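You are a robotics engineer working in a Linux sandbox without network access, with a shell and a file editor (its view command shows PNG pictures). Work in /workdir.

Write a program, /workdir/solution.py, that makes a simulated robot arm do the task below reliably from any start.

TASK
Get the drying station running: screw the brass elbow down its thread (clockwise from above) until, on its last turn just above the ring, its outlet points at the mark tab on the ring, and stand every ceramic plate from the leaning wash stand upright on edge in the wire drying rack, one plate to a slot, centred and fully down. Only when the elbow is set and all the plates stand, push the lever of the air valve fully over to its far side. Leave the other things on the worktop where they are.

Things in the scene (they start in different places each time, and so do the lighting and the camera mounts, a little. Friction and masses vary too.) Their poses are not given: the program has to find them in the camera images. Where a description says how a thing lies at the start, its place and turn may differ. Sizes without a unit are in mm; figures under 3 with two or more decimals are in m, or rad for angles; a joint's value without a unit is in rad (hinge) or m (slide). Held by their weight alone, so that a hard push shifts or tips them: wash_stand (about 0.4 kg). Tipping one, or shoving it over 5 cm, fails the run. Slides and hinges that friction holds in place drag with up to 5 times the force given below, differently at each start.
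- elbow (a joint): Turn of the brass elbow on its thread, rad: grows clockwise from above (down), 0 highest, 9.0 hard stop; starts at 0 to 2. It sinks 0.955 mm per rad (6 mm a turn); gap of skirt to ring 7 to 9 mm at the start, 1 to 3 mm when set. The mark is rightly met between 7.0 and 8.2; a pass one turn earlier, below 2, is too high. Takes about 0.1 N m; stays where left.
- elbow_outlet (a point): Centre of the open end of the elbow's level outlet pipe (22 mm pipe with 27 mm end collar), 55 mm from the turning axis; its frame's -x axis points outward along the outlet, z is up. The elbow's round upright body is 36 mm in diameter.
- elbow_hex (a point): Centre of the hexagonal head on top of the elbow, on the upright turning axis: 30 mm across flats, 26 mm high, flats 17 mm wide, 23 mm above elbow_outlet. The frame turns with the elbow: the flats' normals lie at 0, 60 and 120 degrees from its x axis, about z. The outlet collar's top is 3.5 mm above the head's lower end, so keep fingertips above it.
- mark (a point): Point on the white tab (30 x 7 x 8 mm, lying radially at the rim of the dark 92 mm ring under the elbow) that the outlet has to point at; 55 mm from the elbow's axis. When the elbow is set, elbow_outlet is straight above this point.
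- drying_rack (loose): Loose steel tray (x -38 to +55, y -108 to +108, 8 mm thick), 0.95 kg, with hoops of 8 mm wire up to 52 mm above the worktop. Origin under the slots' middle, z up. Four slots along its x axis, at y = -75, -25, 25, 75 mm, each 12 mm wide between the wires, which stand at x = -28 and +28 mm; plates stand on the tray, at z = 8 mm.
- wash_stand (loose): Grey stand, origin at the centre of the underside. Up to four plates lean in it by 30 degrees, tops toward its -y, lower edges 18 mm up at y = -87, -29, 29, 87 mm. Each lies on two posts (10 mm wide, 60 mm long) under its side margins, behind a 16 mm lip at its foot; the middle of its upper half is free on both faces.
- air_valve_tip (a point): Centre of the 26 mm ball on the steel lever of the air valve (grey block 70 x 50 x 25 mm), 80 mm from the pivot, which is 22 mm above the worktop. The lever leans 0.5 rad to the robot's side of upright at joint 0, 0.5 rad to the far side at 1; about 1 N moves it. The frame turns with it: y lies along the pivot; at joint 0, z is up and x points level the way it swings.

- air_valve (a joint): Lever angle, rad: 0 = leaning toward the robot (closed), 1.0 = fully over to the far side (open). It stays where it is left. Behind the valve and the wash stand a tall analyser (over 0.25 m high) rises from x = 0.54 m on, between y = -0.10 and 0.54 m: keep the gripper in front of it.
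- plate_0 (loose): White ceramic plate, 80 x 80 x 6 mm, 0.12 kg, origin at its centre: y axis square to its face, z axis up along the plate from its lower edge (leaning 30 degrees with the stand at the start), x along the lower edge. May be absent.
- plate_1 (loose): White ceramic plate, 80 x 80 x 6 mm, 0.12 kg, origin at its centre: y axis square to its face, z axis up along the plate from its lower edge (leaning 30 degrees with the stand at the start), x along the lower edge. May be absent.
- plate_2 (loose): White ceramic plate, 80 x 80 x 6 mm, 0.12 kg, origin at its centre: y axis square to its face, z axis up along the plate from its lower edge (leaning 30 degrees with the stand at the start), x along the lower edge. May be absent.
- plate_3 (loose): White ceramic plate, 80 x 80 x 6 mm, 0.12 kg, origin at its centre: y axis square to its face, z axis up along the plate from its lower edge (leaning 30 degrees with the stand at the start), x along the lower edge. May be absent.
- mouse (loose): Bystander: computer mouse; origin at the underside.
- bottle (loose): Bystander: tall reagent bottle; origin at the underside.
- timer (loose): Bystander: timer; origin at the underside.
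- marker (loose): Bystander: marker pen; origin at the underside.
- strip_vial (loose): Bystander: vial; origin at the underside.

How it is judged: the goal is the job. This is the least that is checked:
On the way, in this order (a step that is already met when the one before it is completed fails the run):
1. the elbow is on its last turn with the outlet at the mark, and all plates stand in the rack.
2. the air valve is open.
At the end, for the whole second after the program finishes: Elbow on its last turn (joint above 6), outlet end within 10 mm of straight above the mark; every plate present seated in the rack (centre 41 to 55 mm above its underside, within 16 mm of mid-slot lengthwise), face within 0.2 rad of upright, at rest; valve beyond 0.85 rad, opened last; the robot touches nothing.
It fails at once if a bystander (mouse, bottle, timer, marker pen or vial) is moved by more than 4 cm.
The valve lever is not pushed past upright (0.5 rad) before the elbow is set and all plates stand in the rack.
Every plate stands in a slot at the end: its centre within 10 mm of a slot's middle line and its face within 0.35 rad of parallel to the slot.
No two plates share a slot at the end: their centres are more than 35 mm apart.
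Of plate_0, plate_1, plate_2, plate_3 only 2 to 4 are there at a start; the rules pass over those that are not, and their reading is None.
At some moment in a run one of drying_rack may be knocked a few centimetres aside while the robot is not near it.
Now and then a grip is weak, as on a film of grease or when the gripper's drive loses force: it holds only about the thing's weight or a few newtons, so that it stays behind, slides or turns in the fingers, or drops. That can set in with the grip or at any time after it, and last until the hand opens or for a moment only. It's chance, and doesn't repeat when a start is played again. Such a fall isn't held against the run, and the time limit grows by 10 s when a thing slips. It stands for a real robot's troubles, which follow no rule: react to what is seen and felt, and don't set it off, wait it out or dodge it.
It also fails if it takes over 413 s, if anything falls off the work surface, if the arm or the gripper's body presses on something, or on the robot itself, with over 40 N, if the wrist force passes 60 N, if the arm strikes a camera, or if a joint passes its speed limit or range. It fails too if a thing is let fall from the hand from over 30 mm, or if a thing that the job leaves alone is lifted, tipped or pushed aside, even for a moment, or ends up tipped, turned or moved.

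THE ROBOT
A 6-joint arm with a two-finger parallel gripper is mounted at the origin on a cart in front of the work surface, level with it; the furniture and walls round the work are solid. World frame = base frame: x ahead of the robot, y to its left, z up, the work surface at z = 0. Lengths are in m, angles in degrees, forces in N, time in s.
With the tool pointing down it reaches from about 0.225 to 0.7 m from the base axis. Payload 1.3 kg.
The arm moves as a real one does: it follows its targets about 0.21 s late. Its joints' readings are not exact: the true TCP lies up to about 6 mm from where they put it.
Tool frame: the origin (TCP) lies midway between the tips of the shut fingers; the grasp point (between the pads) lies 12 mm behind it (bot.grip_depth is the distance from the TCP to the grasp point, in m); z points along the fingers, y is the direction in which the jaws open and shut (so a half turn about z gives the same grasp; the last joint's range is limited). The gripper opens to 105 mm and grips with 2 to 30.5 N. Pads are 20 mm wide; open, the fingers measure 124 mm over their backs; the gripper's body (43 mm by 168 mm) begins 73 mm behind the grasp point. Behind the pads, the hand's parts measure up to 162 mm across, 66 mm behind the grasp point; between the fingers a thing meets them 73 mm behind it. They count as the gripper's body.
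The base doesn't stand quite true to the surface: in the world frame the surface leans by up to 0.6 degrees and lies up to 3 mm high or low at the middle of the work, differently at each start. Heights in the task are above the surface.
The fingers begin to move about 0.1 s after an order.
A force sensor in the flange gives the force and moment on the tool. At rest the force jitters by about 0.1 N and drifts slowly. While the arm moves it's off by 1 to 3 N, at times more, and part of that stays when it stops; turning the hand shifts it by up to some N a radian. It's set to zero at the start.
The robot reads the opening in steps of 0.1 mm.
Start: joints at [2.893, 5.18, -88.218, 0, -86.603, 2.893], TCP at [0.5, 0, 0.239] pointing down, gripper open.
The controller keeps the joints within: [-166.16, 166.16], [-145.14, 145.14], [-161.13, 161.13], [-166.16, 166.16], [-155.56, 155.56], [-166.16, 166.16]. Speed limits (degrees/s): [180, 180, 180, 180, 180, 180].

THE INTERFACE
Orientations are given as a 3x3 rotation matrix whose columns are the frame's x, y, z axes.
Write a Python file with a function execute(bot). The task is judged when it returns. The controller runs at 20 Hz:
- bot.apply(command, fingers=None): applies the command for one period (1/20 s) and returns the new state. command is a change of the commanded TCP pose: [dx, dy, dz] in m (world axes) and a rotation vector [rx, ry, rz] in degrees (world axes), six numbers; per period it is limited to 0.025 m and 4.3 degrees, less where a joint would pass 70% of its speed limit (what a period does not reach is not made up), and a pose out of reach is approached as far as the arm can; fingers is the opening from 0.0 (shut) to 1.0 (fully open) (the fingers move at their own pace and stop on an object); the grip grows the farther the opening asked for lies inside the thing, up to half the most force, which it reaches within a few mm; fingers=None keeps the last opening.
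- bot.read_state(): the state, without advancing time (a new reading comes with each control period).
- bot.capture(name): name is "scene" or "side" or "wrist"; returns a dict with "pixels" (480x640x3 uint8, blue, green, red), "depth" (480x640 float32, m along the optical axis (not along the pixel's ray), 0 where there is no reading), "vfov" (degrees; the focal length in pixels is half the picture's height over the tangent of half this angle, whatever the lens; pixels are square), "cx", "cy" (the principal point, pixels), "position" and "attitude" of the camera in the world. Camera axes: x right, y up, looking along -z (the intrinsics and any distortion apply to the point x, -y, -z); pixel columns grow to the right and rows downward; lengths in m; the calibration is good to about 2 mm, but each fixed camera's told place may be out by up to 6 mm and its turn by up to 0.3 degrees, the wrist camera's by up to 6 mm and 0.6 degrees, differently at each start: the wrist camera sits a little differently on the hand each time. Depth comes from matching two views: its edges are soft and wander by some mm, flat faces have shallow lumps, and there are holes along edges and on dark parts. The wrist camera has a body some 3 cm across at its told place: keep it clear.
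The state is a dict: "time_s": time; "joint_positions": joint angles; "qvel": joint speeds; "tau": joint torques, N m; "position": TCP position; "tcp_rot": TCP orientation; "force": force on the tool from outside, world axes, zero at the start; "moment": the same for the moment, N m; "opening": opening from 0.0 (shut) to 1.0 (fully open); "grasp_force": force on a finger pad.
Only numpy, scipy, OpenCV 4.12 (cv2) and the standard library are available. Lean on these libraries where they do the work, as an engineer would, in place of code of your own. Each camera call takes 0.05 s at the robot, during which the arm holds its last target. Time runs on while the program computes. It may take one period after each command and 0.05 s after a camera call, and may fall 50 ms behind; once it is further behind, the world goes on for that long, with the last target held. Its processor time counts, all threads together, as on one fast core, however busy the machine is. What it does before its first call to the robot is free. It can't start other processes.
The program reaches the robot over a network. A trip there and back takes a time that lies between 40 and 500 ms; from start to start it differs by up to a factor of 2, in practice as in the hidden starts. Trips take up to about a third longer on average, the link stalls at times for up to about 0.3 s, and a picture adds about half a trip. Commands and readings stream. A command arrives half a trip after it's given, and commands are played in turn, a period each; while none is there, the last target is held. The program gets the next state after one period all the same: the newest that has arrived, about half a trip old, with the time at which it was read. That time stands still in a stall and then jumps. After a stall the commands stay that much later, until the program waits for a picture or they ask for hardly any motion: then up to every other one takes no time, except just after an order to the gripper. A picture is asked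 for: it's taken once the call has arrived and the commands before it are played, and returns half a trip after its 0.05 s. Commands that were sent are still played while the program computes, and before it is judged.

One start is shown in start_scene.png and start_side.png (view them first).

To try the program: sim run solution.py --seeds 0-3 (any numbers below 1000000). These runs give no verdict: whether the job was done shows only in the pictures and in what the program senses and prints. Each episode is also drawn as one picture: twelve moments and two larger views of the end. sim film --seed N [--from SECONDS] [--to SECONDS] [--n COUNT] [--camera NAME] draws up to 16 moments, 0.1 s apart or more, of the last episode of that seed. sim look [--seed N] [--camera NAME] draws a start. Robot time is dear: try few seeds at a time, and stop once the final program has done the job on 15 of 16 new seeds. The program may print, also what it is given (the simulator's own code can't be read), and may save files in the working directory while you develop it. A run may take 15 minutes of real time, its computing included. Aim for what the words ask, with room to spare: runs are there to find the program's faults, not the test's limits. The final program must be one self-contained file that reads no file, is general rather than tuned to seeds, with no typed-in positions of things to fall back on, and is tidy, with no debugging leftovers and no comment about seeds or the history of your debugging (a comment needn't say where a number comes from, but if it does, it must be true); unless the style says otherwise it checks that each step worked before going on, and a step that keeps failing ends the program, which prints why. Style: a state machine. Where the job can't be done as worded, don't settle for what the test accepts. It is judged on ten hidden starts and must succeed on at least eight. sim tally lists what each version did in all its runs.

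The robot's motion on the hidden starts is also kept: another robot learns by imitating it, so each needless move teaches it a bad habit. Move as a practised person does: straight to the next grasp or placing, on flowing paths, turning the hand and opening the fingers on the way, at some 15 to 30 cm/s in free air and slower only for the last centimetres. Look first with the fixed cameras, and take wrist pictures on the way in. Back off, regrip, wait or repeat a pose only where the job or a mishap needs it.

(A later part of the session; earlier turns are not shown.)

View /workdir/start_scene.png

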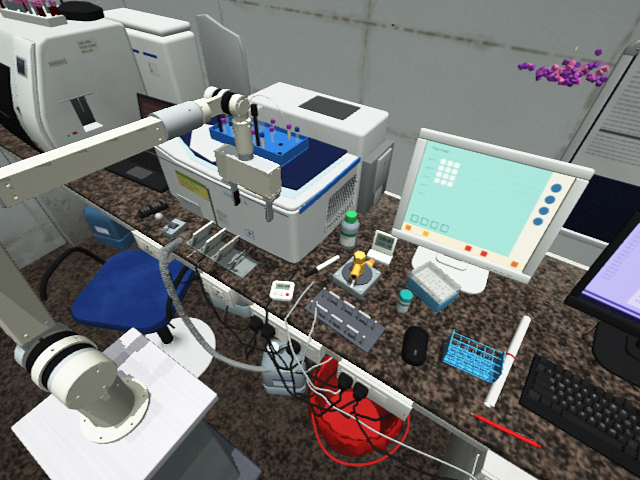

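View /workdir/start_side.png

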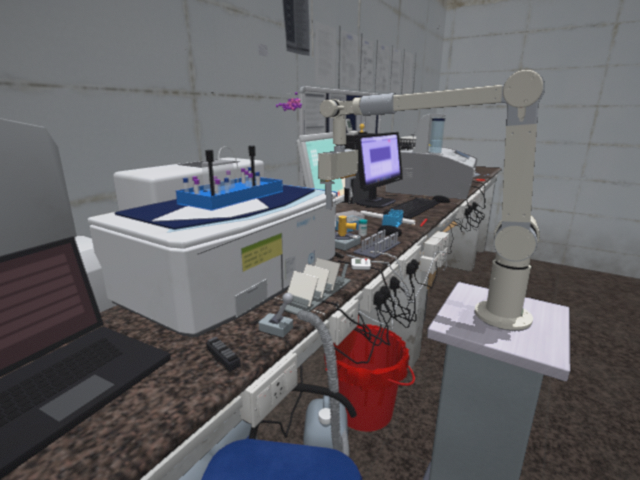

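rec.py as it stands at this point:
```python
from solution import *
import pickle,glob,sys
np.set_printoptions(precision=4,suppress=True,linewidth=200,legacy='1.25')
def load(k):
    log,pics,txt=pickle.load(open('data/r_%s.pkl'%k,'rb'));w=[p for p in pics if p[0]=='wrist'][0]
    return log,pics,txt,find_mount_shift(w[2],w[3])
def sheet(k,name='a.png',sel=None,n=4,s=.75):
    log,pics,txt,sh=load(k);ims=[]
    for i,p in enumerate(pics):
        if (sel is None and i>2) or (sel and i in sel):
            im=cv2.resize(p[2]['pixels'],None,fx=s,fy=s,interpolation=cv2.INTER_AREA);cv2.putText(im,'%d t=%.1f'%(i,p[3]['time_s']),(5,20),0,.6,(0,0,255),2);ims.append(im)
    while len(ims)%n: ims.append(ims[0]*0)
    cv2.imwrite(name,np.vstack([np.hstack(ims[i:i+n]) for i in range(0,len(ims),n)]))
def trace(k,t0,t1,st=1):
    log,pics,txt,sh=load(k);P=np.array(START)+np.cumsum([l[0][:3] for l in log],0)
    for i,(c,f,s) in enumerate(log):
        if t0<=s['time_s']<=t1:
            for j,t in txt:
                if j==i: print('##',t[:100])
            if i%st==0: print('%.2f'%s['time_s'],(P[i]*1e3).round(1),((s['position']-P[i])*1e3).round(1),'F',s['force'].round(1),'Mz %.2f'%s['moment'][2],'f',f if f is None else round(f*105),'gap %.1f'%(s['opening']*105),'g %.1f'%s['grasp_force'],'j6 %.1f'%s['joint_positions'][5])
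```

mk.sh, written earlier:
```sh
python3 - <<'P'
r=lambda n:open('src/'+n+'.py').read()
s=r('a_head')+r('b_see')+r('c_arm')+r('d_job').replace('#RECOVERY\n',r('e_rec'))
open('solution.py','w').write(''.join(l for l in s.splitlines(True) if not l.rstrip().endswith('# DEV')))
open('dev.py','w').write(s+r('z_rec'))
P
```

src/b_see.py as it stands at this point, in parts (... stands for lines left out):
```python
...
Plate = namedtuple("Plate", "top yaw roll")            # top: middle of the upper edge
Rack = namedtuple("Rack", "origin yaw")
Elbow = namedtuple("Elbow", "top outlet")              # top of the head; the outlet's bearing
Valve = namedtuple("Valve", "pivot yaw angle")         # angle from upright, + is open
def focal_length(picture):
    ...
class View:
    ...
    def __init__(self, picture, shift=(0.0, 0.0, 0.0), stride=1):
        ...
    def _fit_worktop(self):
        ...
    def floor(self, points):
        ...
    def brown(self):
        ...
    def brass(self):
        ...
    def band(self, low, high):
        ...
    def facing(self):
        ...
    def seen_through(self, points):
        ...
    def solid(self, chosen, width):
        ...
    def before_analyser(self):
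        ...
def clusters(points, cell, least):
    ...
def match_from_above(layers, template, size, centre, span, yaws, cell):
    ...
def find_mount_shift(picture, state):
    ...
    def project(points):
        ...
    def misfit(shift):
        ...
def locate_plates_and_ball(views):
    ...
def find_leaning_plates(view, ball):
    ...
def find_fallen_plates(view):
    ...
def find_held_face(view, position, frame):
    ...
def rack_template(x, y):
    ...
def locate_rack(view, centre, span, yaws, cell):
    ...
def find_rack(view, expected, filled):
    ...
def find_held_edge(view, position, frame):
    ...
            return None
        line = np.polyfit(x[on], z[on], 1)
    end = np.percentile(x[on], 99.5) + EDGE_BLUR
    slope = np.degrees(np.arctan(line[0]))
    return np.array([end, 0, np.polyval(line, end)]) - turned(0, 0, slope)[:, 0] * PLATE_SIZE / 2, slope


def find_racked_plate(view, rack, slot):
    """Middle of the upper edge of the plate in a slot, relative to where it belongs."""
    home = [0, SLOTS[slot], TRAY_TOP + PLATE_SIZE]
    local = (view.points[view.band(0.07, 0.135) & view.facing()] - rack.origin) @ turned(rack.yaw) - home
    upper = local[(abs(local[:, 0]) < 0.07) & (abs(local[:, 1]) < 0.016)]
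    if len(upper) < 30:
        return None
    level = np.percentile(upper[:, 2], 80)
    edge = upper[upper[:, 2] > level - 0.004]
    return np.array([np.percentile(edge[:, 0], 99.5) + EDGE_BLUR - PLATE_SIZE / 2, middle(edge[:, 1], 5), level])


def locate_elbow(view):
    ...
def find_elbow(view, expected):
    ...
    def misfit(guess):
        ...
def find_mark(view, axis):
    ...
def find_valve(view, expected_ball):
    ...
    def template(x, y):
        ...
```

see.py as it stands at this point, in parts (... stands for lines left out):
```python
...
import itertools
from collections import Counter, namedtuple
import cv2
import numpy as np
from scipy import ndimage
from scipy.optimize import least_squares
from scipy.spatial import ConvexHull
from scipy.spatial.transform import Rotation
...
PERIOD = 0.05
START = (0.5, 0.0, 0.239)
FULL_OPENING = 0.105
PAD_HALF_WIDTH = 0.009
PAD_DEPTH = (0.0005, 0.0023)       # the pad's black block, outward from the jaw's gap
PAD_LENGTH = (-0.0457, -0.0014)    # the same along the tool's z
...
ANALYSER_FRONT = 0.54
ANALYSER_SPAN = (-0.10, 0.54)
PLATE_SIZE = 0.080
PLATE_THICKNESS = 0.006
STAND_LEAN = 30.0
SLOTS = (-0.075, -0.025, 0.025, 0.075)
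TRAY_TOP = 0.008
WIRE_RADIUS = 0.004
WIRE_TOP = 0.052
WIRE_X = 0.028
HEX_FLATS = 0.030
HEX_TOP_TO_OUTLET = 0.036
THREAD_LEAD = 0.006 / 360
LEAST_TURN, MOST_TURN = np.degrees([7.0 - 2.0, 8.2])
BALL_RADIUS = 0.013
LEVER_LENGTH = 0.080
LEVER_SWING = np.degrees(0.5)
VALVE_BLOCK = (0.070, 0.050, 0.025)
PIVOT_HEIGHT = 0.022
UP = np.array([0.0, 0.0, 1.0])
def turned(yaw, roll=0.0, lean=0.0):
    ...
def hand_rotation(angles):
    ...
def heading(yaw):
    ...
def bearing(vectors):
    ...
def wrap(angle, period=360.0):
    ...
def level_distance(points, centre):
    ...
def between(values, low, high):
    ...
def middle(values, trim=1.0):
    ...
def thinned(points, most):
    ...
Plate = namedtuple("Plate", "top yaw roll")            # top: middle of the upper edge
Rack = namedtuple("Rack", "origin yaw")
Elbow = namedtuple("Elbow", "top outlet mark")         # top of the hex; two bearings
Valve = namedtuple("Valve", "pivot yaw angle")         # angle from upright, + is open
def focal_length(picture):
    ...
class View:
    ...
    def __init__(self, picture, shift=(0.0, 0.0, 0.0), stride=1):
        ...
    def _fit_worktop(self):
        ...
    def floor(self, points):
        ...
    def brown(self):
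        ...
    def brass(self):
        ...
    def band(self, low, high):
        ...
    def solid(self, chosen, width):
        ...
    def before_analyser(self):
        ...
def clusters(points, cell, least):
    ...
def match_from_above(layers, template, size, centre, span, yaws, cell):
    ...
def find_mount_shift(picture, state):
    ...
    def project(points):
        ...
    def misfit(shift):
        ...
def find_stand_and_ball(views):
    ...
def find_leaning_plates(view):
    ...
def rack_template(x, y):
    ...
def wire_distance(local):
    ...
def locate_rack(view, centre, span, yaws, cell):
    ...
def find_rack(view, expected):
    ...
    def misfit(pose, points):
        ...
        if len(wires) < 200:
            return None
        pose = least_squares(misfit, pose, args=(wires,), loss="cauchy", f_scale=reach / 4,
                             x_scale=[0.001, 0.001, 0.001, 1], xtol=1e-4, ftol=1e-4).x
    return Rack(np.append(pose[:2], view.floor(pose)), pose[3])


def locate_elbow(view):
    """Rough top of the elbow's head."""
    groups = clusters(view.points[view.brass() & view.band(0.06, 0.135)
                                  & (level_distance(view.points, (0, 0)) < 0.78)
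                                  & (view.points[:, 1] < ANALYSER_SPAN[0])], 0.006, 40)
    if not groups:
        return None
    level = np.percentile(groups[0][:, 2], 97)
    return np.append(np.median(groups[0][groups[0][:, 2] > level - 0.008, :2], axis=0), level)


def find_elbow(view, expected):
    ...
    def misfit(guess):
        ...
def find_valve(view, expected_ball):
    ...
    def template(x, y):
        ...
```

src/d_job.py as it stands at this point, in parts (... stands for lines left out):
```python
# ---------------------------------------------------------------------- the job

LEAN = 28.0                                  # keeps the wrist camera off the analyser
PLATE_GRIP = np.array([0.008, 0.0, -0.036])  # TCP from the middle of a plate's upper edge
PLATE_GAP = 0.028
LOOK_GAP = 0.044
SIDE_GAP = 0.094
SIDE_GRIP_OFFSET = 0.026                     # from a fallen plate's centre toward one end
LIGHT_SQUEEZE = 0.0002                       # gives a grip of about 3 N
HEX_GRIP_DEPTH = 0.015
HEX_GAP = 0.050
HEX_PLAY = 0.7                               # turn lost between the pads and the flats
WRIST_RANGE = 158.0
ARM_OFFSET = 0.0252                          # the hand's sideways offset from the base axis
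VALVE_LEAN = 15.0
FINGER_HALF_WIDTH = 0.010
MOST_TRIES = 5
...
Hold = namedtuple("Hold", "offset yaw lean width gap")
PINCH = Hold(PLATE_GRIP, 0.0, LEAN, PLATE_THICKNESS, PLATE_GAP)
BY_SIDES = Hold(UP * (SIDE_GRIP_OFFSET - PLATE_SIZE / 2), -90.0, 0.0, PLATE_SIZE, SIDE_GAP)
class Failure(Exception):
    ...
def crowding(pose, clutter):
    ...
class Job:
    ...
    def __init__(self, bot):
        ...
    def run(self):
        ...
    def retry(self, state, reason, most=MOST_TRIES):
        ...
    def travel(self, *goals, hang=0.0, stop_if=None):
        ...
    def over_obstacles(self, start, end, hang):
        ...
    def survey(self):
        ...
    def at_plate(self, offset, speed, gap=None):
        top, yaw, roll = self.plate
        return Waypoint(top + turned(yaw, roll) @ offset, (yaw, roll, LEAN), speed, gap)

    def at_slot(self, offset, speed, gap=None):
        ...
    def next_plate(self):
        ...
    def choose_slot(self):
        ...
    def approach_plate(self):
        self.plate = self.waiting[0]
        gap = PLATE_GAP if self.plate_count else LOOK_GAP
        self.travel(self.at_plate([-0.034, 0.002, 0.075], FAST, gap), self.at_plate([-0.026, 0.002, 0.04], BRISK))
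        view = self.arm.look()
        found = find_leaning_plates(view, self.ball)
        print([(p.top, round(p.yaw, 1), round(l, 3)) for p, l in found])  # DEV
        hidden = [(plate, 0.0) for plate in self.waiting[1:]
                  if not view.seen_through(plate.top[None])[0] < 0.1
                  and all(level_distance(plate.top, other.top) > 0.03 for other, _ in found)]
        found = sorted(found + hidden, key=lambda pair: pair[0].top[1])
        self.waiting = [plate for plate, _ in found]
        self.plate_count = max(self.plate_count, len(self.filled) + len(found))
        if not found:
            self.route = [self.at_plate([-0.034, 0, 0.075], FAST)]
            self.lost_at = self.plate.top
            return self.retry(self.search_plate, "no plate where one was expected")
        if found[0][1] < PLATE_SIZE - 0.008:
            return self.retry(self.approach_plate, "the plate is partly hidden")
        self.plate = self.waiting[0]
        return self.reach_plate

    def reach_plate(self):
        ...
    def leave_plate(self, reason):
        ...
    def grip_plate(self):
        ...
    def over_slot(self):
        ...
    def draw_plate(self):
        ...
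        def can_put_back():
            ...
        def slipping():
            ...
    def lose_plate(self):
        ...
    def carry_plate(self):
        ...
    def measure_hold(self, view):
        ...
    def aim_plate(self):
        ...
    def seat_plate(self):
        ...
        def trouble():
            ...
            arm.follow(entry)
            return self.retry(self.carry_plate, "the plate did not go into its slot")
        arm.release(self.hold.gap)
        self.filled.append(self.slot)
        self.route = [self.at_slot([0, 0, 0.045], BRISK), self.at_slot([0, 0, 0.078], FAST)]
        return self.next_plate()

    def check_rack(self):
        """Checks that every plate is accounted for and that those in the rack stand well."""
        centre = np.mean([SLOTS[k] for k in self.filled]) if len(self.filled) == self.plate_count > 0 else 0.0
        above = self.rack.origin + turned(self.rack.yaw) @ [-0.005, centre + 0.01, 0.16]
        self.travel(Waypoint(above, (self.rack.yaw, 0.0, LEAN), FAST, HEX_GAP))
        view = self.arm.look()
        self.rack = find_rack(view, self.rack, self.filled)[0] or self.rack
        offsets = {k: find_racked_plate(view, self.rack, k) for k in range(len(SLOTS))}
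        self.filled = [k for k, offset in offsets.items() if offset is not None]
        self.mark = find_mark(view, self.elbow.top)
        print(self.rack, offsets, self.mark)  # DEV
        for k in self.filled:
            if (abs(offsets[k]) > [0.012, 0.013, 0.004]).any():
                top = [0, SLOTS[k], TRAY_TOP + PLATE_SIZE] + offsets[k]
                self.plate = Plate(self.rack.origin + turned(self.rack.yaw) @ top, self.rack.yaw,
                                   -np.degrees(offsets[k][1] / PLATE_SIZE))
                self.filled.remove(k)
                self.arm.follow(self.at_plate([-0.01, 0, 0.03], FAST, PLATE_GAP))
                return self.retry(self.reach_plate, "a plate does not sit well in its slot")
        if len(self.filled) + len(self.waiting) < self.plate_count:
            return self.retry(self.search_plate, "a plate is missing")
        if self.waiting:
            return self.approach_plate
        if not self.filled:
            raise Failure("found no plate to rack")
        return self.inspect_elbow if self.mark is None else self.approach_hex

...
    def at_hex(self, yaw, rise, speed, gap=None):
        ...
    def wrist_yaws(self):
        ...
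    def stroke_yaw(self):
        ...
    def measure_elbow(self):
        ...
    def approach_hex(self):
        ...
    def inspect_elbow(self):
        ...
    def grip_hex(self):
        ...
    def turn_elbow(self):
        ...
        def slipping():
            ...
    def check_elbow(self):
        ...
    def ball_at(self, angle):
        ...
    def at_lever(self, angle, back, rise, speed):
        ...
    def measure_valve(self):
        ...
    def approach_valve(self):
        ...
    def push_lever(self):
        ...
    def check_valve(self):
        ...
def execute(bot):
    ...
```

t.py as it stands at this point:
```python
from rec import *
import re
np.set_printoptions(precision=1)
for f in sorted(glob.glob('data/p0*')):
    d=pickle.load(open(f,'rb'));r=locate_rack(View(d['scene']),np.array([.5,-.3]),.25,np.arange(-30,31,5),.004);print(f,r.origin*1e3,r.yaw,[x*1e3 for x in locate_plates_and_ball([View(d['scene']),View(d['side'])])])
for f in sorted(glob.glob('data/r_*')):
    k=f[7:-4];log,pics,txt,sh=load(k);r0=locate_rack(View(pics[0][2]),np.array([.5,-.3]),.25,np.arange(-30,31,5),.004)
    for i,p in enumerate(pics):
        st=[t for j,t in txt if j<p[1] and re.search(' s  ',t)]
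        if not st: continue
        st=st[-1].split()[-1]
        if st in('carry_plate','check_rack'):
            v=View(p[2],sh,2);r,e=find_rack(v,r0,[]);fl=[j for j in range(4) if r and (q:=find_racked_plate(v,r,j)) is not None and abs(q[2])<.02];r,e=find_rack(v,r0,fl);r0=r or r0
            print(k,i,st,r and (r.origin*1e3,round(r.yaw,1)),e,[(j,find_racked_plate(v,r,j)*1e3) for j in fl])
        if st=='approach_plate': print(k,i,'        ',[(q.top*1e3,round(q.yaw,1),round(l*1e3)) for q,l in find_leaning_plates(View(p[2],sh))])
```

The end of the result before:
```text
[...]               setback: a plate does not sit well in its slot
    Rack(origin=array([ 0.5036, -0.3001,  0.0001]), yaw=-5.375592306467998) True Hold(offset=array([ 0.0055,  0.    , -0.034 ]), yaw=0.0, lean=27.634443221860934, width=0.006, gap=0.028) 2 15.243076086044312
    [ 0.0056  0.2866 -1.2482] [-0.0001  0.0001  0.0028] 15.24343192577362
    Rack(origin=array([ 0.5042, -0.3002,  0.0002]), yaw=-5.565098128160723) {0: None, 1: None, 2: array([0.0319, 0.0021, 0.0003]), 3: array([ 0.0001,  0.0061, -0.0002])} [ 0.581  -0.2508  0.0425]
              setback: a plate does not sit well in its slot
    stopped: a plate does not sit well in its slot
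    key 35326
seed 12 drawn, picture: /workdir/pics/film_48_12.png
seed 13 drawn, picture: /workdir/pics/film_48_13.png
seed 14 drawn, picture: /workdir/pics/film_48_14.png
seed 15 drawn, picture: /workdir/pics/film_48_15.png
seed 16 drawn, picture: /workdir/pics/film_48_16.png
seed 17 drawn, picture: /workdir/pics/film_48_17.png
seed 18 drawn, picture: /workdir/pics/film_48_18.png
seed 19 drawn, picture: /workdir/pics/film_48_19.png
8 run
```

```bash
cd /workdir; python3 - <<'E'
s=open('src/b_see.py').read()
a=s.index("def find_racked_plate");b=s.index("def locate_elbow")
s=s[:a]+'''def find_racked_plates(view, rack, elbow_top):
    """By slot, the middle of the upper edge of its plate, relative to where it belongs."""
    chosen = (view.band(0.07, 0.135) & view.facing() & ~view.brass()
              & (level_distance(view.points, elbow_top) > 0.056))
    points = (view.points[chosen] - rack.origin) @ turned(rack.yaw)
    offsets = {}
    for slot, y in enumerate(SLOTS):
        local = points - [0, y, TRAY_TOP + PLATE_SIZE]
        for upper in clusters(local[(abs(local[:, 0]) < 0.07) & (abs(local[:, 1]) < 0.018)], 0.002, 100)[:1]:
            level = np.percentile(upper[:, 2], 80)
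            edge = upper[upper[:, 2] > level - 0.004]
            far_end = np.percentile(edge[:, 0], 99.5) + EDGE_BLUR
            offsets[slot] = np.array([far_end - PLATE_SIZE / 2, middle(edge[:, 1], 5), level])
    return offsets


'''+s[b:]
open('src/b_see.py','w').write(s)
s=open('src/d_job.py').read()
s=s.replace('''        offsets = {k: find_racked_plate(view, self.rack, k) for k in range(len(SLOTS))}
        self.filled = [k for k, offset in offsets.items() if offset is not None]
''','''        offsets = find_racked_plates(view, self.rack, self.elbow.top)
        self.filled = list(offsets)
''').replace("if (abs(offsets[k]) > [0.012, 0.013, 0.004]).any():","if abs(offsets[k][0]) > 0.012 or offsets[k][2] > 0.004:")
open('src/d_job.py','w').write(s)
E
sh mk.sh; cat > t.py <<'E'
from rec import *
import re,os
np.set_printoptions(precision=1)
ims=[]
for f in sorted(glob.glob('data/r_*'),key=os.path.getmtime)[-14:]:
    k=f[7:-4];log,pics,txt,sh=load(k);sc=View(pics[0][2]);r0=locate_rack(sc,np.array([.5,-.3]),.25,np.arange(-30,31,5),.004);el=locate_elbow(sc)
    for i,p in enumerate(pics):
        st=[t for j,t in txt if j<p[1] and re.search(' s  ',t)]
        if st and st[-1].split()[-1]=='check_rack' and p[0]=='wrist':
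            v=View(p[2],sh);r,e=find_rack(v,r0,[]);print(k,i,{a:b*1e3 for a,b in find_racked_plates(v,r,el).items()})
    g=np.array([l[2]['grasp_force'] for l in log]);o=np.array([l[2]['opening']*105 for l in log]);t=np.array([l[2]['time_s'] for l in log]);fl=np.array([-1 if l[1] is None else l[1] for l in log])
    held=((abs(o-6)<.5)|(abs(o-30)<.5))&(g>1)&(g<14);held=ndimage.binary_opening(held,np.ones(3))
    if held.any(): print('   WEAK',k,t[held][[0,-1]],g[held].min())
    if pics[-1][0]=='scene' and len(ims)<8:
        a,b=[cv2.cvtColor(p[2]['pixels'][200:350,150:400],cv2.COLOR_BGR2GRAY) for p in(pics[0],pics[-1])]
        ims.append(cv2.resize(np.dstack([a,a,b]),None,fx=2,fy=2,interpolation=cv2.INTER_CUBIC))
trace(35419,4,7.5,2)
for k in (33208,37384,46425,41748):
    log,pics,txt,sh=load(k);out=[]
    for p in pics[3:]:
        if p[0]!='wrist': continue
        v=View(p[2],sh);m=v.band(.006,.010)&v.before_analyser()&~v.brown()&(v.points[:,1]>-.025)
        if abs(Rotation.from_matrix(p[3]['tcp_rot']@np.diag([1,-1,-1])).as_euler('ZXY',degrees=True)[1]-30)<10:
            q=v.points[v.solid(m,7)];out.append((np.percentile(q[:,1],.3)*1e3).round(1))
    print(k,'stand near end',out)
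E
python3 t.py
```

```text
17814 9 {1: array([ 9.6, -1.7,  0.4]), 2: array([-0.2, -1.9,  0.3]), 3: array([-1.1, -2.2, -0. ])}
37225 9 {1: array([-1.2,  0.1,  0.3]), 2: array([-1.4, -0.3, -0.3]), 3: array([-0.7, -2. , -1.1])}
23331 9 {1: array([-1.7,  0.2,  0.2]), 2: array([-3. , -0.6, -0.2]), 3: array([-2.5, -2.1, -0.9])}
19580 9 {1: array([-1.4, -0.3,  0.7]), 2: array([-2.2, -0.6, -0.1]), 3: array([-2.1, -2.2, -1.2])}
44428 7 {2: array([-0.3, -0.9, -0.4]), 3: array([-1.9, -2.1, -1.1])}
15421 7 {2: array([-1. , -0.1, -0.3]), 3: array([-1.4, -1.4,  0.2])}
46425 11 {0: array([-1.3,  9.1, -0.3]), 1: array([-2.9,  0.4, -0.1]), 2: array([-2.7,  0.1, -0.5]), 3: array([-1.5, -1.6, -0.8])}
37384 11 {0: array([-0.5,  8.7, -0.2]), 1: array([-2.1,  8. , -0.6]), 2: array([-1.3,  0.3, -0.8]), 3: array([-0.7, -1. , -1.1])}
41748 9 {1: array([-1.1, -2.2, -0.5]), 2: array([-1.1, -3.9, -0.5]), 3: array([-2.3, -3.8, -0.7])}
33208 11 {0: array([-1.4, -2.8,  0.7]), 1: array([-2. , -2.8,  0.1]), 2: array([-1.6, -3.4, -0.6]), 3: array([-0.8, -4.1, -1.6])}
35326 7 {2: array([-4.1,  8.1,  0.2]), 3: array([-1.9, -1.6,  0.2])}
35326 9 {2: array([-33.6,  -1.6,  -0.1]), 3: array([-1.1, -2. ,  0.1])}
35326 10 {2: array([-33.5,  -2.5,   0.1]), 3: array([-0.3, -2.3,  0.2])}
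35326 11 {2: array([-32.8,  -2.9,   0. ]), 3: array([ 0. , -3.2,  0.4])}
35326 13 {2: array([-2.2, -0.8,  0.2]), 3: array([ 0.1,  6.3, -0.2])}
35419 9 {1: array([-7.4, -0.7,  0.1]), 2: array([-5.3, -1.3,  0.1]), 3: array([-2.4, -1.6, -0.3])}
35419 11 {1: array([-6.5, -0.5,  0. ]), 2: array([-5.1, -0.5, -0. ]), 3: array([-31. ,  -3.3,  -0.4])}
35419 12 {1: array([-5.9, -1.6,  0.5]), 2: array([-5. , -1.4,  0.1])}
35419 13 {1: array([-5.5, -0.6,  0.4]), 2: array([-4.2, -0.8,  0.1])}
35419 14 {1: array([-4.8, -1. ,  0.5]), 2: array([-5.4, -1. ,  0. ]), 3: array([25. ,  3.4, -0.2])}
##    4.0 s  draw_plate
4.08 [473.1 126.6  57.3] [0.9 0.4 0.7] F [0.9 0.6 2. ] Mz -0.03 f None gap 5.9 g 15.2 j6 -27.2
4.19 [473.1 125.3  59.8] [ 0.9  1.6 -1.8] F [1.6 1.9 1.5] Mz 0.06 f None gap 5.9 g 15.1 j6 -27.3
4.29 [473.3 121.7  66.9] [ 0.8  5.3 -8.9] F [1.2 2.3 2.4] Mz 0.14 f None gap 5.9 g 14.7 j6 -27.3
4.39 [473.4 115.9  79.6] [  0.6  11.  -21.6] F [0.9 2.8 2.6] Mz 0.19 f None gap 5.9 g 14.7 j6 -27.3
4.48 [473.7 108.1  99.2] [  0.   18.6 -41.5] F [2.2 2.4 2.4] Mz 0.04 f None gap 5.9 g 14.7 j6 -27.2
4.58 [474.   98.8 122.7] [ -2.7  26.7 -65.1] F [ 1.7  2.8 -1.4] Mz 0.03 f None gap 5.9 g 14.7 j6 -26.7
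4.69 [474.3  86.3 142.2] [ -4.3  35.1 -77.9] F [ 1.3  1.9 -1.7] Mz -0.04 f None gap 5.9 g 14.7 j6 -25.7
4.79 [474.6  66.5 151. ] [ -3.8  48.8 -72.8] F [ 1.8  0.8 -2.7] Mz -0.08 f None gap 5.9 g 14.7 j6 -24.2
4.89 [475.   41.4 152.1] [ -3.   66.6 -55. ] F [ 2.3  1.8 -1.2] Mz -0.06 f None gap 5.9 g 14.7 j6 -22.5
4.99 [475.3  15.4 151.8] [ -2.1  82.8 -34.5] F [ 1.3  2.7 -1. ] Mz -0.07 f None gap 5.9 g 14.7 j6 -21.0
5.07 [475.7 -10.6 151.6] [ -1.7  98.6 -21.6] F [ 0.9  1.9 -1.1] Mz -0.03 f None gap 5.9 g 14.7 j6 -20.5
5.18 [476.  -36.6 151.4] [ -1.4 102.8  -9.5] F [ 1.2  2.  -0.3] Mz -0.07 f None gap 5.9 g 14.7 j6 -20.9
5.29 [476.4 -62.6 151.1] [ -1.4 103.9  -4.4] F [ 1.8  1.7 -1.8] Mz -0.07 f None gap 5.9 g 14.7 j6 -22.5
5.39 [476.7 -88.6 150.9] [ -1.  105.1  -0.4] F [ 1.3  1.9 -1. ] Mz -0.08 f None gap 5.9 g 14.7 j6 -24.3
5.49 [ 477.1 -114.6  150.7] [ -1.  105.7   0.8] F [ 1.2  2.1 -1.2] Mz -0.07 f None gap 5.9 g 14.7 j6 -26.4
5.59 [ 477.4 -140.6  150.4] [ -1.  105.9   1.1] F [ 1.7  1.5 -1.2] Mz -0.07 f None gap 5.9 g 14.7 j6 -28.6
5.69 [ 477.8 -166.6  150.2] [ -1.1 106.    1.3] F [ 2.1  1.3 -1.2] Mz -0.08 f None gap 5.9 g 14.7 j6 -30.8
5.79 [ 478.1 -192.6  150. ] [ -1.1 106.1   1.4] F [ 0.8  1.2 -2.2] Mz -0.07 f None gap 5.9 g 14.7 j6 -33.0
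5.89 [ 478.5 -218.6  149.7] [ -1.1 106.2   1.5] F [ 0.8  1.2 -1.8] Mz -0.07 f None gap 5.9 g 14.7 j6 -35.2
5.97 [ 478.8 -244.6  149.5] [ -1.1 110.6   1.6] F [ 1.3  0.4 -1.4] Mz -0.07 f None gap 5.9 g 14.7 j6 -37.0
6.09 [ 479.2 -270.6  149.2] [ -1.3 106.5   1.7] F [ 0.6  1.6 -1.7] Mz -0.06 f None gap 5.9 g 14.7 j6 -39.5
6.18 [ 479.5 -296.5  149. ] [ -1.6 108.9   1.6] F [ 1.5  1.5 -2. ] Mz -0.07 f None gap 5.9 g 14.7 j6 -41.3
6.28 [ 479.8 -319.   148.8] [ -1.5 105.5   1.7] F [ 1.4  0.7 -1.7] Mz -0.07 f None gap 5.9 g 14.7 j6 -43.3
6.39 [ 480.  -330.8  148.7] [-1.3 89.2  1.6] F [ 1.1  0.9 -2.3] Mz -0.07 f None gap 5.9 g 14.7 j6 -45.4
6.48 [ 480.  -333.   148.7] [-1.  67.6  1.5] F [ 2.3  0.5 -1.2] Mz -0.06 f None gap 5.9 g 14.7 j6 -47.1
##    6.5 s  aim_plate
## Rack(origin=array([ 0.4821, -0.3307,  0.0016]), yaw=-2.1644021355614997) True Hold(offset=array([ 0.
##    6.8 s  seat_plate
6.93 [ 480.5 -334.3  147.9] [-0.7  4.7  0.3] F [ 1.9  0.1 -2.2] Mz -0.06 f None gap 5.9 g 14.7 j6 -51.4
7.03 [ 482.9 -340.8  144.2] [-3.   9.5  4. ] F [ 1.3  0.2 -1.8] Mz -0.05 f None gap 5.9 g 14.7 j6 -51.6
7.13 [ 486.4 -350.2  137.5] [-6.4 18.1 10.6] F [ 1.5  0.7 -1.6] Mz -0.06 f None gap 5.9 g 14.7 j6 -51.6
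7.23 [ 488.3 -355.2  130.3] [-7.9 21.4 17.4] F [ 1.1  0.9 -1.5] Mz -0.03 f None gap 5.9 g 14.7 j6 -51.8
7.33 [ 488.5 -355.9  123.3] [-6.3 18.1 22.4] F [ 1.5 -0.2 -1.7] Mz -0.02 f None gap 5.9 g 14.7 j6 -52.4
7.42 [ 488.5 -355.9  116.3] [-4.4 12.8 25.8] F [ 2.1  0.1 -1.6] Mz -0.04 f None gap 5.9 g 14.7 j6 -53.1
33208 stand near end [0.2, -1.4, 6.4, 60.7]
37384 stand near end [30.0, 28.8, 37.3, 93.0]
46425 stand near end [-2.0, -3.2, 3.5, 60.6]
41748 stand near end [-3.5, -6.3, 56.2]
```

```bash
cd /workdir; sed -i 's/^PLATE_GRIP = np.array(\[0.008, 0.0, -0.036\])/PLATE_GRIP = np.array([0.008, 0.0, -0.036])/' src/d_job.py; python3 - <<'E'
s=open('src/d_job.py').read()
s=s.replace('''        top, yaw, roll = self.plate
        return Waypoint(top + turned(yaw, roll) @ offset, (yaw, roll, LEAN), speed, gap)''','''        top, yaw, roll = self.plate
        off_posts = np.array([0, POST_CLEARANCE * roll / STAND_LEAN, 0])
        return Waypoint(top + turned(yaw, roll) @ (offset + off_posts), (yaw, roll, LEAN), speed, gap)''')
s=s.replace("LOOK_GAP =","POST_CLEARANCE = 0.0015                      # so that closing lifts a plate off its posts\nLOOK_GAP =")
open('src/d_job.py','w').write(s)
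E
sh mk.sh; cat > mkshove.py <<'E'
s=open('dev.py').read()
s=s.replace('''        found = find_leaning_plates(view, self.ball)
''','''        found = find_leaning_plates(view, self.ball)
        if not hasattr(self,'w0'): self.w0=Waypoint(self.arm.position,self.arm.angles); self.arm.hold(.6); self.endy()
''',1)
s=s.replace('''    def check_rack(self):
''','''    def endy(self):
        v=self.arm.look();m=v.band(.006,.010)&v.before_analyser()&~v.brown()&(v.points[:,1]>self.w0.position[1]-.01)
        q=v.points[v.solid(m,7)];y=np.percentile(q[:,1],.3);e=q[q[:,1]<y+.03];print('STAND',y,np.percentile(e[:,0],99.5))
    def check_rack(self):
        self.travel(self.w0);self.arm.hold(.6);self.endy();raise Failure('x')
''')
open('drop.py','w').write(s)
E
python3 mkshove.py; sim run drop.py --seeds 16,18 | grep -E "STAND|array\(\[0.4|seed|key|setb|SLIP" | cut -c1-200; python3 -c "
from rec import *
trace(33208,4.2,6.2,2);trace(35419,4.2,6.2,2)"
```

```text
seed 16: ran (49.02 s)
    STAND 0.0005175290930058781 0.4996277822268611
    [(array([0.4622, 0.0166, 0.09  ]), 1.9, 0.076), (array([0.4599, 0.0738, 0.0885]), 2.3, 0.06), (array([0.4585, 0.1313, 0.0872]), 2.8, 0.076), (array([0.4564, 0.1891, 0.0861]), 2.3, 0.076)]
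    [(array([0.4607, 0.0745, 0.0897]), 2.0, 0.078), (array([0.4622, 0.1317, 0.0883]), 1.7, 0.068), (array([0.4565, 0.1893, 0.0871]), 2.3, 0.078)]
    SLIP [0.4681 0.0912 0.0649] [0.4684 0.0941 0.0595] 0.005988577955454026 4.571410417556763
              setback: the grip went weak, so the plate was put back
    [(array([0.4616, 0.0745, 0.0897]), 2.3, 0.077), (array([0.4648, 0.1317, 0.0882]), 2.2, 0.067), (array([0.4567, 0.1892, 0.0872]), 2.1, 0.076)]
    SLIP [0.469  0.0912 0.0649] [0.4692 0.0942 0.0594] 0.005988577955454026 5.226476937532425
              setback: the grip went weak, so the plate was put back
    [(array([0.4613, 0.0741, 0.0896]), 2.0, 0.077), (array([0.4643, 0.1319, 0.0884]), 2.2, 0.065), (array([0.4563, 0.1889, 0.0871]), 1.9, 0.077)]
    [(array([0.4599, 0.1313, 0.0898]), 1.7, 0.079), (array([0.4669, 0.1889, 0.0884]), 2.1, 0.062)]
    [(array([0.4587, 0.1887, 0.09  ]), 1.8, 0.078)]
    STAND 0.00014812035810241758 0.49882509137738545
    key 33208
seed 18: ran (38.88 s, 0.07 s of it while the program computed)
    STAND 0.10538802466787489 0.5041557921357637
    [(array([0.4658, 0.1083, 0.0884]), 1.9, 0.076), (array([0.4646, 0.1656, 0.0876]), 1.8, 0.047), (array([0.4614, 0.2236, 0.0868]), 1.8, 0.077)]
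    [(array([0.4642, 0.1656, 0.0883]), 2.1, 0.075), (array([0.4693, 0.2236, 0.0879]), 1.6, 0.068)]
    SLIP [0.4715 0.1823 0.0635] [0.4719 0.1852 0.0581] 0.005988577955454026 6.3721369206905365
              setback: the grip went weak, so the plate was put back
    [(array([0.4661, 0.1652, 0.0886]), 2.0, 0.077), (array([0.4683, 0.2224, 0.0877]), 1.7, 0.069)]
    [(array([0.4631, 0.2229, 0.089 ]), 1.5, 0.077)]
    STAND 0.10224369418723246 0.5034212199418752
    key 35419
seed 16 drawn, picture: /workdir/pics/film_50_16.png
seed 18 drawn, picture: /workdir/pics/film_50_18.png
4.28 [469.6  36.2  59.5] [-1.7 -2.2  3.4] F [ 0.4  1.2 -0.9] Mz -0.00 f 0 gap 28.0 g 0.0 j6 -39.2
4.39 [469.6  36.2  59.5] [-0.7 -0.8  0.9] F [ 0.1  0.8 -1.3] Mz -0.01 f 0 gap 28.0 g 0.0 j6 -39.5
4.49 [469.6  36.2  59.5] [-0.2 -0.4  0.2] F [ 0.2  0.4 -1.1] Mz -0.01 f 0 gap 25.3 g 0.0 j6 -39.6
4.59 [469.6  36.2  59.5] [-0.  -0.2 -0.1] F [ 0.3  0.2 -1.2] Mz 0.00 f 0 gap 7.4 g 0.0 j6 -39.6
##    4.6 s  draw_plate
4.70 [469.6  36.1  59.7] [ 0.2  0.  -0.2] F [-0.7  0.1  0. ] Mz 0.08 f None gap 5.9 g 15.2 j6 -39.6
4.78 [469.6  34.8  62.2] [ 0.1  1.3 -2.7] F [-0.8  0.5  0.3] Mz 0.11 f None gap 5.9 g 15.2 j6 -39.6
4.88 [469.8  31.2  69.3] [ 0.1  4.9 -9.7] F [-1.2  0.3  0.3] Mz 0.15 f None gap 5.9 g 15.2 j6 -39.6
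4.98 [469.9  25.4  81.9] [ -0.1  10.7 -22.4] F [-1.2  0.3  0.5] Mz 0.16 f None gap 5.9 g 15.2 j6 -39.6
5.10 [470.2  17.6 101.5] [ -1.   18.5 -41.9] F [ 1.   1.2 -2.3] Mz 0.01 f None gap 5.9 g 15.2 j6 -39.4
5.19 [470.5   8.3 125.1] [ -2.7  26.2 -62.9] F [ 0.4  2.  -3.3] Mz 0.05 f None gap 5.9 g 15.2 j6 -38.9
5.30 [470.6  -4.2 144.5] [ -2.2  33.2 -71.1] F [ 1.  -0.2 -4.7] Mz -0.05 f None gap 5.9 g 15.2 j6 -37.9
5.40 [470.2 -24.  153.1] [ -0.6  46.4 -63. ] F [ 1.1  0.8 -4.4] Mz -0.00 f None gap 5.9 g 15.2 j6 -36.4
5.50 [469.4 -49.1 153.8] [  1.3  63.1 -43.8] F [ 0.8  1.  -3.9] Mz 0.01 f None gap 5.9 g 15.2 j6 -34.8
5.60 [468.5 -75.1 153.3] [  3.   77.4 -24.3] F [ 0.5  1.2 -2.8] Mz 0.01 f None gap 5.9 g 15.2 j6 -33.7
5.68 [ 467.7 -101.   152.7] [  4.   89.8 -12.4] F [ 0.1  1.9 -2.5] Mz 0.01 f None gap 5.9 g 15.2 j6 -33.4
5.79 [ 466.8 -127.   152.1] [ 4.3 93.4 -3.6] F [ 0.4  1.5 -3.2] Mz -0.00 f None gap 5.9 g 15.2 j6 -34.0
5.90 [ 466.  -153.   151.5] [ 4.7 93.5  2. ] F [ 0.3  1.7 -2.1] Mz 0.00 f None gap 5.9 g 15.2 j6 -35.4
5.99 [ 465.1 -179.   150.9] [ 4.8 96.5  3.5] F [ 0.7  2.3 -2.3] Mz 0.01 f None gap 5.9 g 15.2 j6 -36.8
6.10 [ 464.3 -205.   150.4] [ 4.7 94.9  4. ] F [ 0.9  1.1 -2.4] Mz 0.02 f None gap 5.9 g 15.2 j6 -38.6
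6.20 [ 463.4 -230.9  149.8] [ 4.2 95.5  4.1] F [ 0.3  0.6 -2.3] Mz 0.02 f None gap 5.9 g 15.2 j6 -40.4
4.22 [469.  119.7  71.8] [-17.2 -12.5  29.2] F [ 1.2  1.  -0.2] Mz -0.04 f None gap 28.0 g 0.0 j6 -20.5
4.33 [471.2 124.   64.6] [-13.5 -15.4  27.7] F [1.4 0.8 1.1] Mz -0.06 f None gap 28.0 g 0.0 j6 -22.3
4.43 [472.6 126.9  59.6] [-11.1 -15.3  24.5] F [1.1 1.3 0.2] Mz -0.07 f None gap 28.0 g 0.0 j6 -23.5
4.52 [473.1 127.8  58. ] [ -8.8 -13.   20. ] F [1.  1.4 0.5] Mz -0.05 f None gap 28.0 g 0.0 j6 -24.3
##    4.6 s  grip_plate
4.63 [473.1 127.9  58. ] [-5.2 -8.1 12.3] F [1.8 1.3 0.7] Mz -0.08 f None gap 28.0 g 0.0 j6 -25.4
4.72 [473.1 127.9  58. ] [-3.1 -4.6  6.8] F [ 1.5  1.  -0.1] Mz -0.07 f 0 gap 28.0 g 0.0 j6 -26.0
4.83 [473.1 127.9  58. ] [-1.6 -2.   2.4] F [1.3 1.1 0.4] Mz -0.05 f 0 gap 28.0 g 0.0 j6 -26.5
4.92 [473.1 127.9  58. ] [-0.8 -0.9  0.8] F [1.3 1.  0.9] Mz -0.07 f 0 gap 28.0 g 0.0 j6 -26.8
5.03 [473.1 127.9  58. ] [-0.3 -0.4  0.1] F [ 1.3  0.9 -0.1] Mz -0.06 f 0 gap 21.7 g 0.0 j6 -26.9
5.12 [473.1 127.9  58. ] [ 0.  -0.   0.1] F [0.1 2.5 1.8] Mz 0.33 f 0 gap 5.9 g 15.2 j6 -27.0
##    5.1 s  draw_plate
5.22 [473.2 127.4  58.9] [ 0.2  0.5 -0.8] F [0.7 0.3 1.8] Mz 0.02 f None gap 5.9 g 15.2 j6 -27.0
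5.33 [473.2 125.   63.5] [ 0.2  2.9 -5.5] F [0.5 0.5 1.8] Mz 0.06 f None gap 5.9 g 15.2 j6 -27.0
5.43 [473.4 120.3  73.2] [  0.1   7.6 -15.1] F [0.5 0.5 2.3] Mz 0.07 f None gap 5.9 g 15.2 j6 -27.0
5.53 [473.6 113.5  89.3] [ -0.1  14.4 -31.3] F [0.6 0.3 2.2] Mz 0.08 f None gap 5.9 g 15.2 j6 -27.0
5.63 [473.9 104.8 111.7] [ -1.4  23.  -53.5] F [ 1.7  3.3 -0.4] Mz 0.11 f None gap 5.9 g 15.2 j6 -26.7
5.72 [474.2  94.5 134.3] [ -3.4  31.  -73.4] F [ 1.7  2.1 -1.4] Mz 0.07 f None gap 5.9 g 15.2 j6 -26.1
5.83 [474.5  78.6 148.8] [ -3.2  41.3 -76.4] F [ 1.3  0.8 -2.2] Mz -0.11 f None gap 5.9 g 15.2 j6 -24.8
5.93 [474.9  55.5 152.7] [ -2.4  57.9 -63.4] F [ 1.5  1.4 -1.8] Mz -0.05 f None gap 5.9 g 15.2 j6 -23.1
6.03 [475.2  29.6 152.6] [ -1.6  75.4 -43.2] F [ 1.9  2.3 -1.5] Mz -0.07 f None gap 5.9 g 15.2 j6 -21.4
6.13 [475.5   3.6 152.4] [ -0.8  89.5 -24.1] F [ 1.2  1.7 -1. ] Mz -0.07 f None gap 5.9 g 15.2 j6 -20.4
```

```bash
cd /workdir; python3 -c "
from rec import *
for k in (33208,35419):
  log,pics,txt,sh=load(k)
  for j,t in txt:
    if t.startswith('SLIP'): t0=log[j][2]['time_s'];trace(k,t0-.35,t0+2.2,1 if 0 else 2);print()
"
```

```text
13.78 [468.   94.1  59.3] [-0.1 -0.1  0.2] F [-1.2  3.3  5. ] Mz 0.49 f 0 gap 6.2 g 5.2 j6 -31.9
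##   13.8 s  draw_plate
13.88 [468.   94.   59.5] [0.3 0.1 0.1] F [-0.8  0.7  0.8] Mz 0.11 f None gap 5.9 g 15.2 j6 -32.0
13.95 [468.   92.7  62. ] [ 0.3  1.4 -2.4] F [-0.8  0.7  1.2] Mz 0.15 f None gap 5.9 g 15.2 j6 -32.0
## SLIP [0.4681 0.0912 0.0649] [0.4684 0.0941 0.0595] 0.005988577955454026 4.571410417556763
14.07 [468.1  91.2  64.8] [ 0.2  3.  -5.4] F [ 0.3  1.8 -0.3] Mz 0.10 f None gap 6.0 g 3.4 j6 -32.0
14.18 [468.   92.   63.3] [ 0.2  2.2 -4. ] F [ 0.7  2.2 -0.3] Mz 0.12 f None gap 6.0 g 3.3 j6 -32.0
14.27 [468.   93.3  60.7] [-0.4  0.9 -1.5] F [ 0.9  2.3 -0.7] Mz 0.10 f None gap 6.0 g 3.3 j6 -31.8
14.38 [468.   94.   59.4] [-0.9 -0.3  0.6] F [ 0.7  3.  -1.1] Mz 0.17 f None gap 6.0 g 3.3 j6 -31.6
14.47 [468.   94.1  59.3] [-0.7 -0.7  1.3] F [ 0.1  2.9 -1. ] Mz 0.16 f None gap 6.0 g 3.3 j6 -31.6
14.57 [468.   94.1  59.3] [-0.3 -0.7  1.5] F [ 0.   2.9 -0.8] Mz 0.20 f 28 gap 6.0 g 3.3 j6 -31.6
14.68 [468.   94.1  59.3] [ 0.7 -0.9  1.9] F [-0.2  3.6 -0.4] Mz 0.23 f 28 gap 6.0 g 3.3 j6 -31.8
##           setback: the grip went weak, so the plate was put back
##   14.7 s  approach_plate
14.77 [467.9  93.9  59.6] [ 1.4 -1.2  1.7] F [ 0.4  1.2 -1.9] Mz 0.01 f None gap 8.6 g 0.0 j6 -31.9
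14.87 [467.5  91.8  63.2] [ 2.2  0.9 -1.9] F [ 0.5  1.1 -0.9] Mz -0.01 f None gap 24.0 g 0.0 j6 -31.9
14.97 [466.3  85.9  73.3] [  3.4   6.8 -11.9] F [ 0.5  1.1 -1.3] Mz -0.00 f None gap 27.5 g 0.0 j6 -31.9
15.07 [464.7  78.1  86.8] [  5.   14.7 -25.4] F [ 0.4  1.1 -1.3] Mz 0.01 f None gap 27.9 g 0.0 j6 -31.9
15.18 [462.9  70.  100.6] [  4.6  22.7 -39.5] F [ 0.4  1.8 -1.5] Mz 0.00 f None gap 28.0 g 0.0 j6 -31.6
15.28 [458.3  61.6 115.4] [  7.   27.6 -49. ] F [ 1.1  1.4 -1.8] Mz 0.00 f None gap 28.0 g 0.0 j6 -30.9
15.38 [447.7  52.3 132. ] [ 15.1  30.8 -56.1] F [-0.6  1.7 -1.6] Mz 0.01 f 28 gap 28.0 g 0.0 j6 -30.0
15.47 [436.   45.1 145.2] [ 25.4  31.3 -57.9] F [ 0.8  0.6 -2.1] Mz -0.02 f 28 gap 28.0 g 0.0 j6 -29.1
15.57 [431.5  45.5 145.1] [ 26.5  23.  -43.7] F [ 1.3  1.4 -1.9] Mz -0.00 f None gap 28.0 g 0.0 j6 -28.2
15.67 [433.1  51.4 135. ] [ 18.9   8.3 -17.2] F [ 1.3  1.4 -1. ] Mz -0.01 f None gap 28.0 g 0.0 j6 -27.2
15.78 [434.9  55.6 127.8] [ 9.8 -4.2  6.8] F [ 0.4  1.1 -1.4] Mz -0.01 f None gap 28.0 g 0.0 j6 -26.5
15.87 [435.3  56.6 126.2] [ 4.  -7.9 13.8] F [ 0.5  1.3 -0.8] Mz -0.00 f None gap 28.0 g 0.0 j6 -26.1
## [(array([0.4616, 0.0745, 0.0897]), 2.3, 0.077), (array([0.4648, 0.1317, 0.0882]), 2.2, 0.067), (arra
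##   16.2 s  reach_plate
16.26 [435.5  56.7 125.9] [-0.2 -1.3  2.2] F [ 0.9  0.9 -1.3] Mz 0.00 f 28 gap 28.0 g 0.0 j6 -26.3

17.76 [468.9  94.1  59.3] [-0.  -0.1  0. ] F [-0.7  2.9  3.7] Mz 0.40 f 0 gap 6.2 g 4.8 j6 -32.2
##   17.8 s  draw_plate
17.85 [468.9  94.   59.5] [ 0.2  0.1 -0. ] F [-0.5  0.7  0.2] Mz 0.04 f None gap 5.9 g 15.2 j6 -32.2
17.96 [468.9  92.7  62. ] [ 0.2  1.4 -2.5] F [-0.1  1.4  0.3] Mz 0.06 f None gap 5.9 g 15.2 j6 -32.3
## SLIP [0.469  0.0912 0.0649] [0.4692 0.0942 0.0594] 0.005988577955454026 5.226476937532425
18.06 [469.   91.3  64.8] [ 0.2  3.  -5.5] F [ 0.4  1.9 -0. ] Mz 0.05 f None gap 6.0 g 4.8 j6 -32.3
18.14 [468.9  92.   63.3] [ 0.2  2.2 -4. ] F [ 0.2  2.  -0. ] Mz 0.04 f None gap 6.0 g 4.7 j6 -32.3
18.25 [468.9  93.4  60.7] [-0.3  0.9 -1.5] F [ 1.3  1.8 -1. ] Mz 0.00 f None gap 6.0 g 4.7 j6 -32.1
18.37 [468.9  94.1  59.4] [-0.9 -0.3  0.5] F [ 0.9  2.9 -0.9] Mz 0.11 f None gap 6.0 g 4.7 j6 -31.9
18.47 [468.9  94.1  59.3] [-0.7 -0.7  1.2] F [ 0.7  2.6 -1. ] Mz 0.07 f None gap 6.0 g 4.7 j6 -31.9
18.56 [468.9  94.1  59.3] [-0.4 -0.7  1.3] F [ 0.3  2.7 -0.8] Mz 0.13 f 28 gap 6.0 g 4.7 j6 -31.9
18.67 [468.9  94.1  59.3] [ 0.7 -0.9  1.8] F [0.2 3.2 0. ] Mz 0.14 f 28 gap 6.0 g 4.7 j6 -32.1
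##           setback: the grip went weak, so the plate was put back
##   18.7 s  approach_plate
18.76 [468.8  94.   59.5] [ 1.4 -1.2  1.6] F [ 0.2  0.7 -1.8] Mz 0.00 f None gap 8.6 g 0.0 j6 -32.2
18.87 [468.4  91.8  63.2] [ 2.1  0.9 -1.9] F [ 0.7  1.  -1.7] Mz 0.01 f None gap 24.6 g 0.0 j6 -32.2
18.96 [467.2  86.   73.3] [  3.4   6.8 -11.9] F [ 0.3  1.2 -1.7] Mz 0.00 f None gap 27.5 g 0.0 j6 -32.3
19.06 [465.6  78.1  86.8] [  4.9  14.8 -25.4] F [ 0.1  1.4 -1.7] Mz -0.01 f None gap 27.9 g 0.0 j6 -32.3
19.17 [463.9  70.  100.6] [  5.1  23.1 -39.7] F [ 0.8  1.4 -2.4] Mz 0.01 f None gap 28.0 g 0.0 j6 -32.1
19.26 [459.3  61.6 115.4] [  7.5  29.3 -51.4] F [ 0.4  1.1 -2.3] Mz 0.00 f None gap 28.0 g 0.0 j6 -31.5
19.37 [448.8  52.2 132. ] [ 15.4  32.6 -58.8] F [ 0.8  2.1 -1.6] Mz 0.01 f 28 gap 28.0 g 0.0 j6 -30.5
19.47 [437.   45.  145.2] [ 25.7  32.7 -59.8] F [ 0.9  1.6 -1. ] Mz -0.00 f 28 gap 28.0 g 0.0 j6 -29.6
19.55 [432.5  45.4 145. ] [ 28.   25.8 -48.3] F [ 1.9  0.9 -1.9] Mz -0.01 f None gap 28.0 g 0.0 j6 -28.8
19.66 [434.2  51.3 135. ] [ 20.4  10.6 -21.5] F [-0.6  1.2 -2.1] Mz -0.00 f None gap 28.0 g 0.0 j6 -27.8
19.77 [435.9  55.5 127.8] [11.7 -2.6  4. ] F [ 0.5  1.1 -1. ] Mz -0.01 f None gap 28.0 g 0.0 j6 -26.9
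19.85 [436.3  56.5 126.1] [ 5.8 -7.5 13.1] F [ 1.2  1.1 -1.4] Mz -0.01 f None gap 28.0 g 0.0 j6 -26.6

14.92 [471.4 185.2  57.9] [0.4 0.  0.3] F [ 1.  -0.6  1.3] Mz -0.17 f 0 gap 5.9 g 15.2 j6 -17.4
##   14.9 s  draw_plate
15.03 [471.5 184.7  58.8] [ 0.5  0.5 -0.6] F [ 0.8 -0.1  1.9] Mz -0.10 f None gap 5.9 g 15.2 j6 -17.4
15.12 [471.5 182.3  63.5] [ 0.4  2.9 -5.4] F [1.1 1.3 1.4] Mz -0.01 f None gap 6.0 g 6.4 j6 -17.4
## SLIP [0.4715 0.1823 0.0635] [0.4719 0.1852 0.0581] 0.005988577955454026 6.3721369206905365
15.22 [471.5 182.6  62.9] [ 0.3  2.7 -4.9] F [1.2 1.5 0.9] Mz 0.01 f None gap 6.0 g 5.3 j6 -17.4
15.32 [471.5 183.8  60.6] [ 0.3  1.5 -2.7] F [1.1 1.6 1. ] Mz 0.01 f None gap 6.0 g 5.3 j6 -17.4
15.43 [471.4 184.9  58.4] [-0.7  0.4 -1. ] F [1.5 2.5 0.6] Mz 0.08 f None gap 6.0 g 5.3 j6 -17.2
15.52 [471.4 185.2  57.9] [-1.2 -0.5  0.3] F [1.5 2.2 0.5] Mz 0.05 f None gap 6.0 g 5.3 j6 -17.0
15.62 [471.4 185.2  57.9] [-0.9 -1.   1.2] F [1.3 2.  0.2] Mz -0.00 f 28 gap 6.0 g 5.3 j6 -17.0
15.72 [471.4 185.2  57.9] [-0.7 -1.   1.2] F [0.9 1.6 0. ] Mz -0.02 f 28 gap 6.0 g 5.3 j6 -17.0
15.82 [471.4 185.2  57.9] [ 0.4 -1.   1.7] F [ 1.4  1.3 -0.2] Mz -0.10 f 28 gap 6.0 g 5.3 j6 -17.2
##           setback: the grip went weak, so the plate was put back
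##   15.8 s  approach_plate
15.93 [471.3 184.4  59.3] [ 1.2 -0.2  0.8] F [1.2 1.7 0.7] Mz -0.07 f None gap 8.6 g 0.0 j6 -17.3
16.02 [470.5 180.4  66.2] [ 2.2  3.8 -6.4] F [1.3 1.7 0.5] Mz -0.08 f None gap 24.0 g 0.0 j6 -17.3
16.10 [469.  173.2  78.5] [  3.5  11.1 -19.3] F [1.6 1.7 0.5] Mz -0.09 f None gap 27.2 g 0.0 j6 -17.4
16.23 [467.4 165.2  92.3] [  4.9  19.3 -33.5] F [2.1 1.8 1. ] Mz -0.09 f None gap 27.9 g 0.0 j6 -17.4
16.32 [464.7 157.  106.4] [  6.   27.1 -47.6] F [ 1.3  1.8 -0.5] Mz -0.08 f None gap 28.0 g 0.0 j6 -17.0
16.43 [457.2 148.1 122.2] [ 12.9  32.7 -56.4] F [ 0.9  1.8 -0.1] Mz -0.06 f None gap 28.0 g 0.0 j6 -16.2
16.52 [444.9 139.1 138.4] [ 24.6  35.6 -61.2] F [ 3.   1.2 -0.7] Mz -0.08 f 28 gap 28.0 g 0.0 j6 -15.2
16.62 [436.1 135.3 145.6] [ 32.   32.2 -55.5] F [ 1.7  1.4 -0.5] Mz -0.07 f 28 gap 28.0 g 0.0 j6 -14.1
16.73 [435.5 139.3 139. ] [ 29.1  20.2 -34.8] F [ 2.   1.3 -1. ] Mz -0.08 f None gap 28.0 g 0.0 j6 -13.0
16.82 [437.7 145.1 129.2] [19.7  5.9 -9.7] F [ 2.1  1.2 -0.8] Mz -0.10 f None gap 28.0 g 0.0 j6 -11.7
16.92 [438.7 147.5 125.1] [10.9 -3.4  7.2] F [ 1.3  1.8 -0.2] Mz -0.08 f None gap 28.0 g 0.0 j6 -10.7
17.02 [438.8 147.7 124.7] [ 4.2 -7.2 14.8] F [1.4 1.5 1.4] Mz -0.09 f None gap 28.0 g 0.0 j6 -9.9
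```

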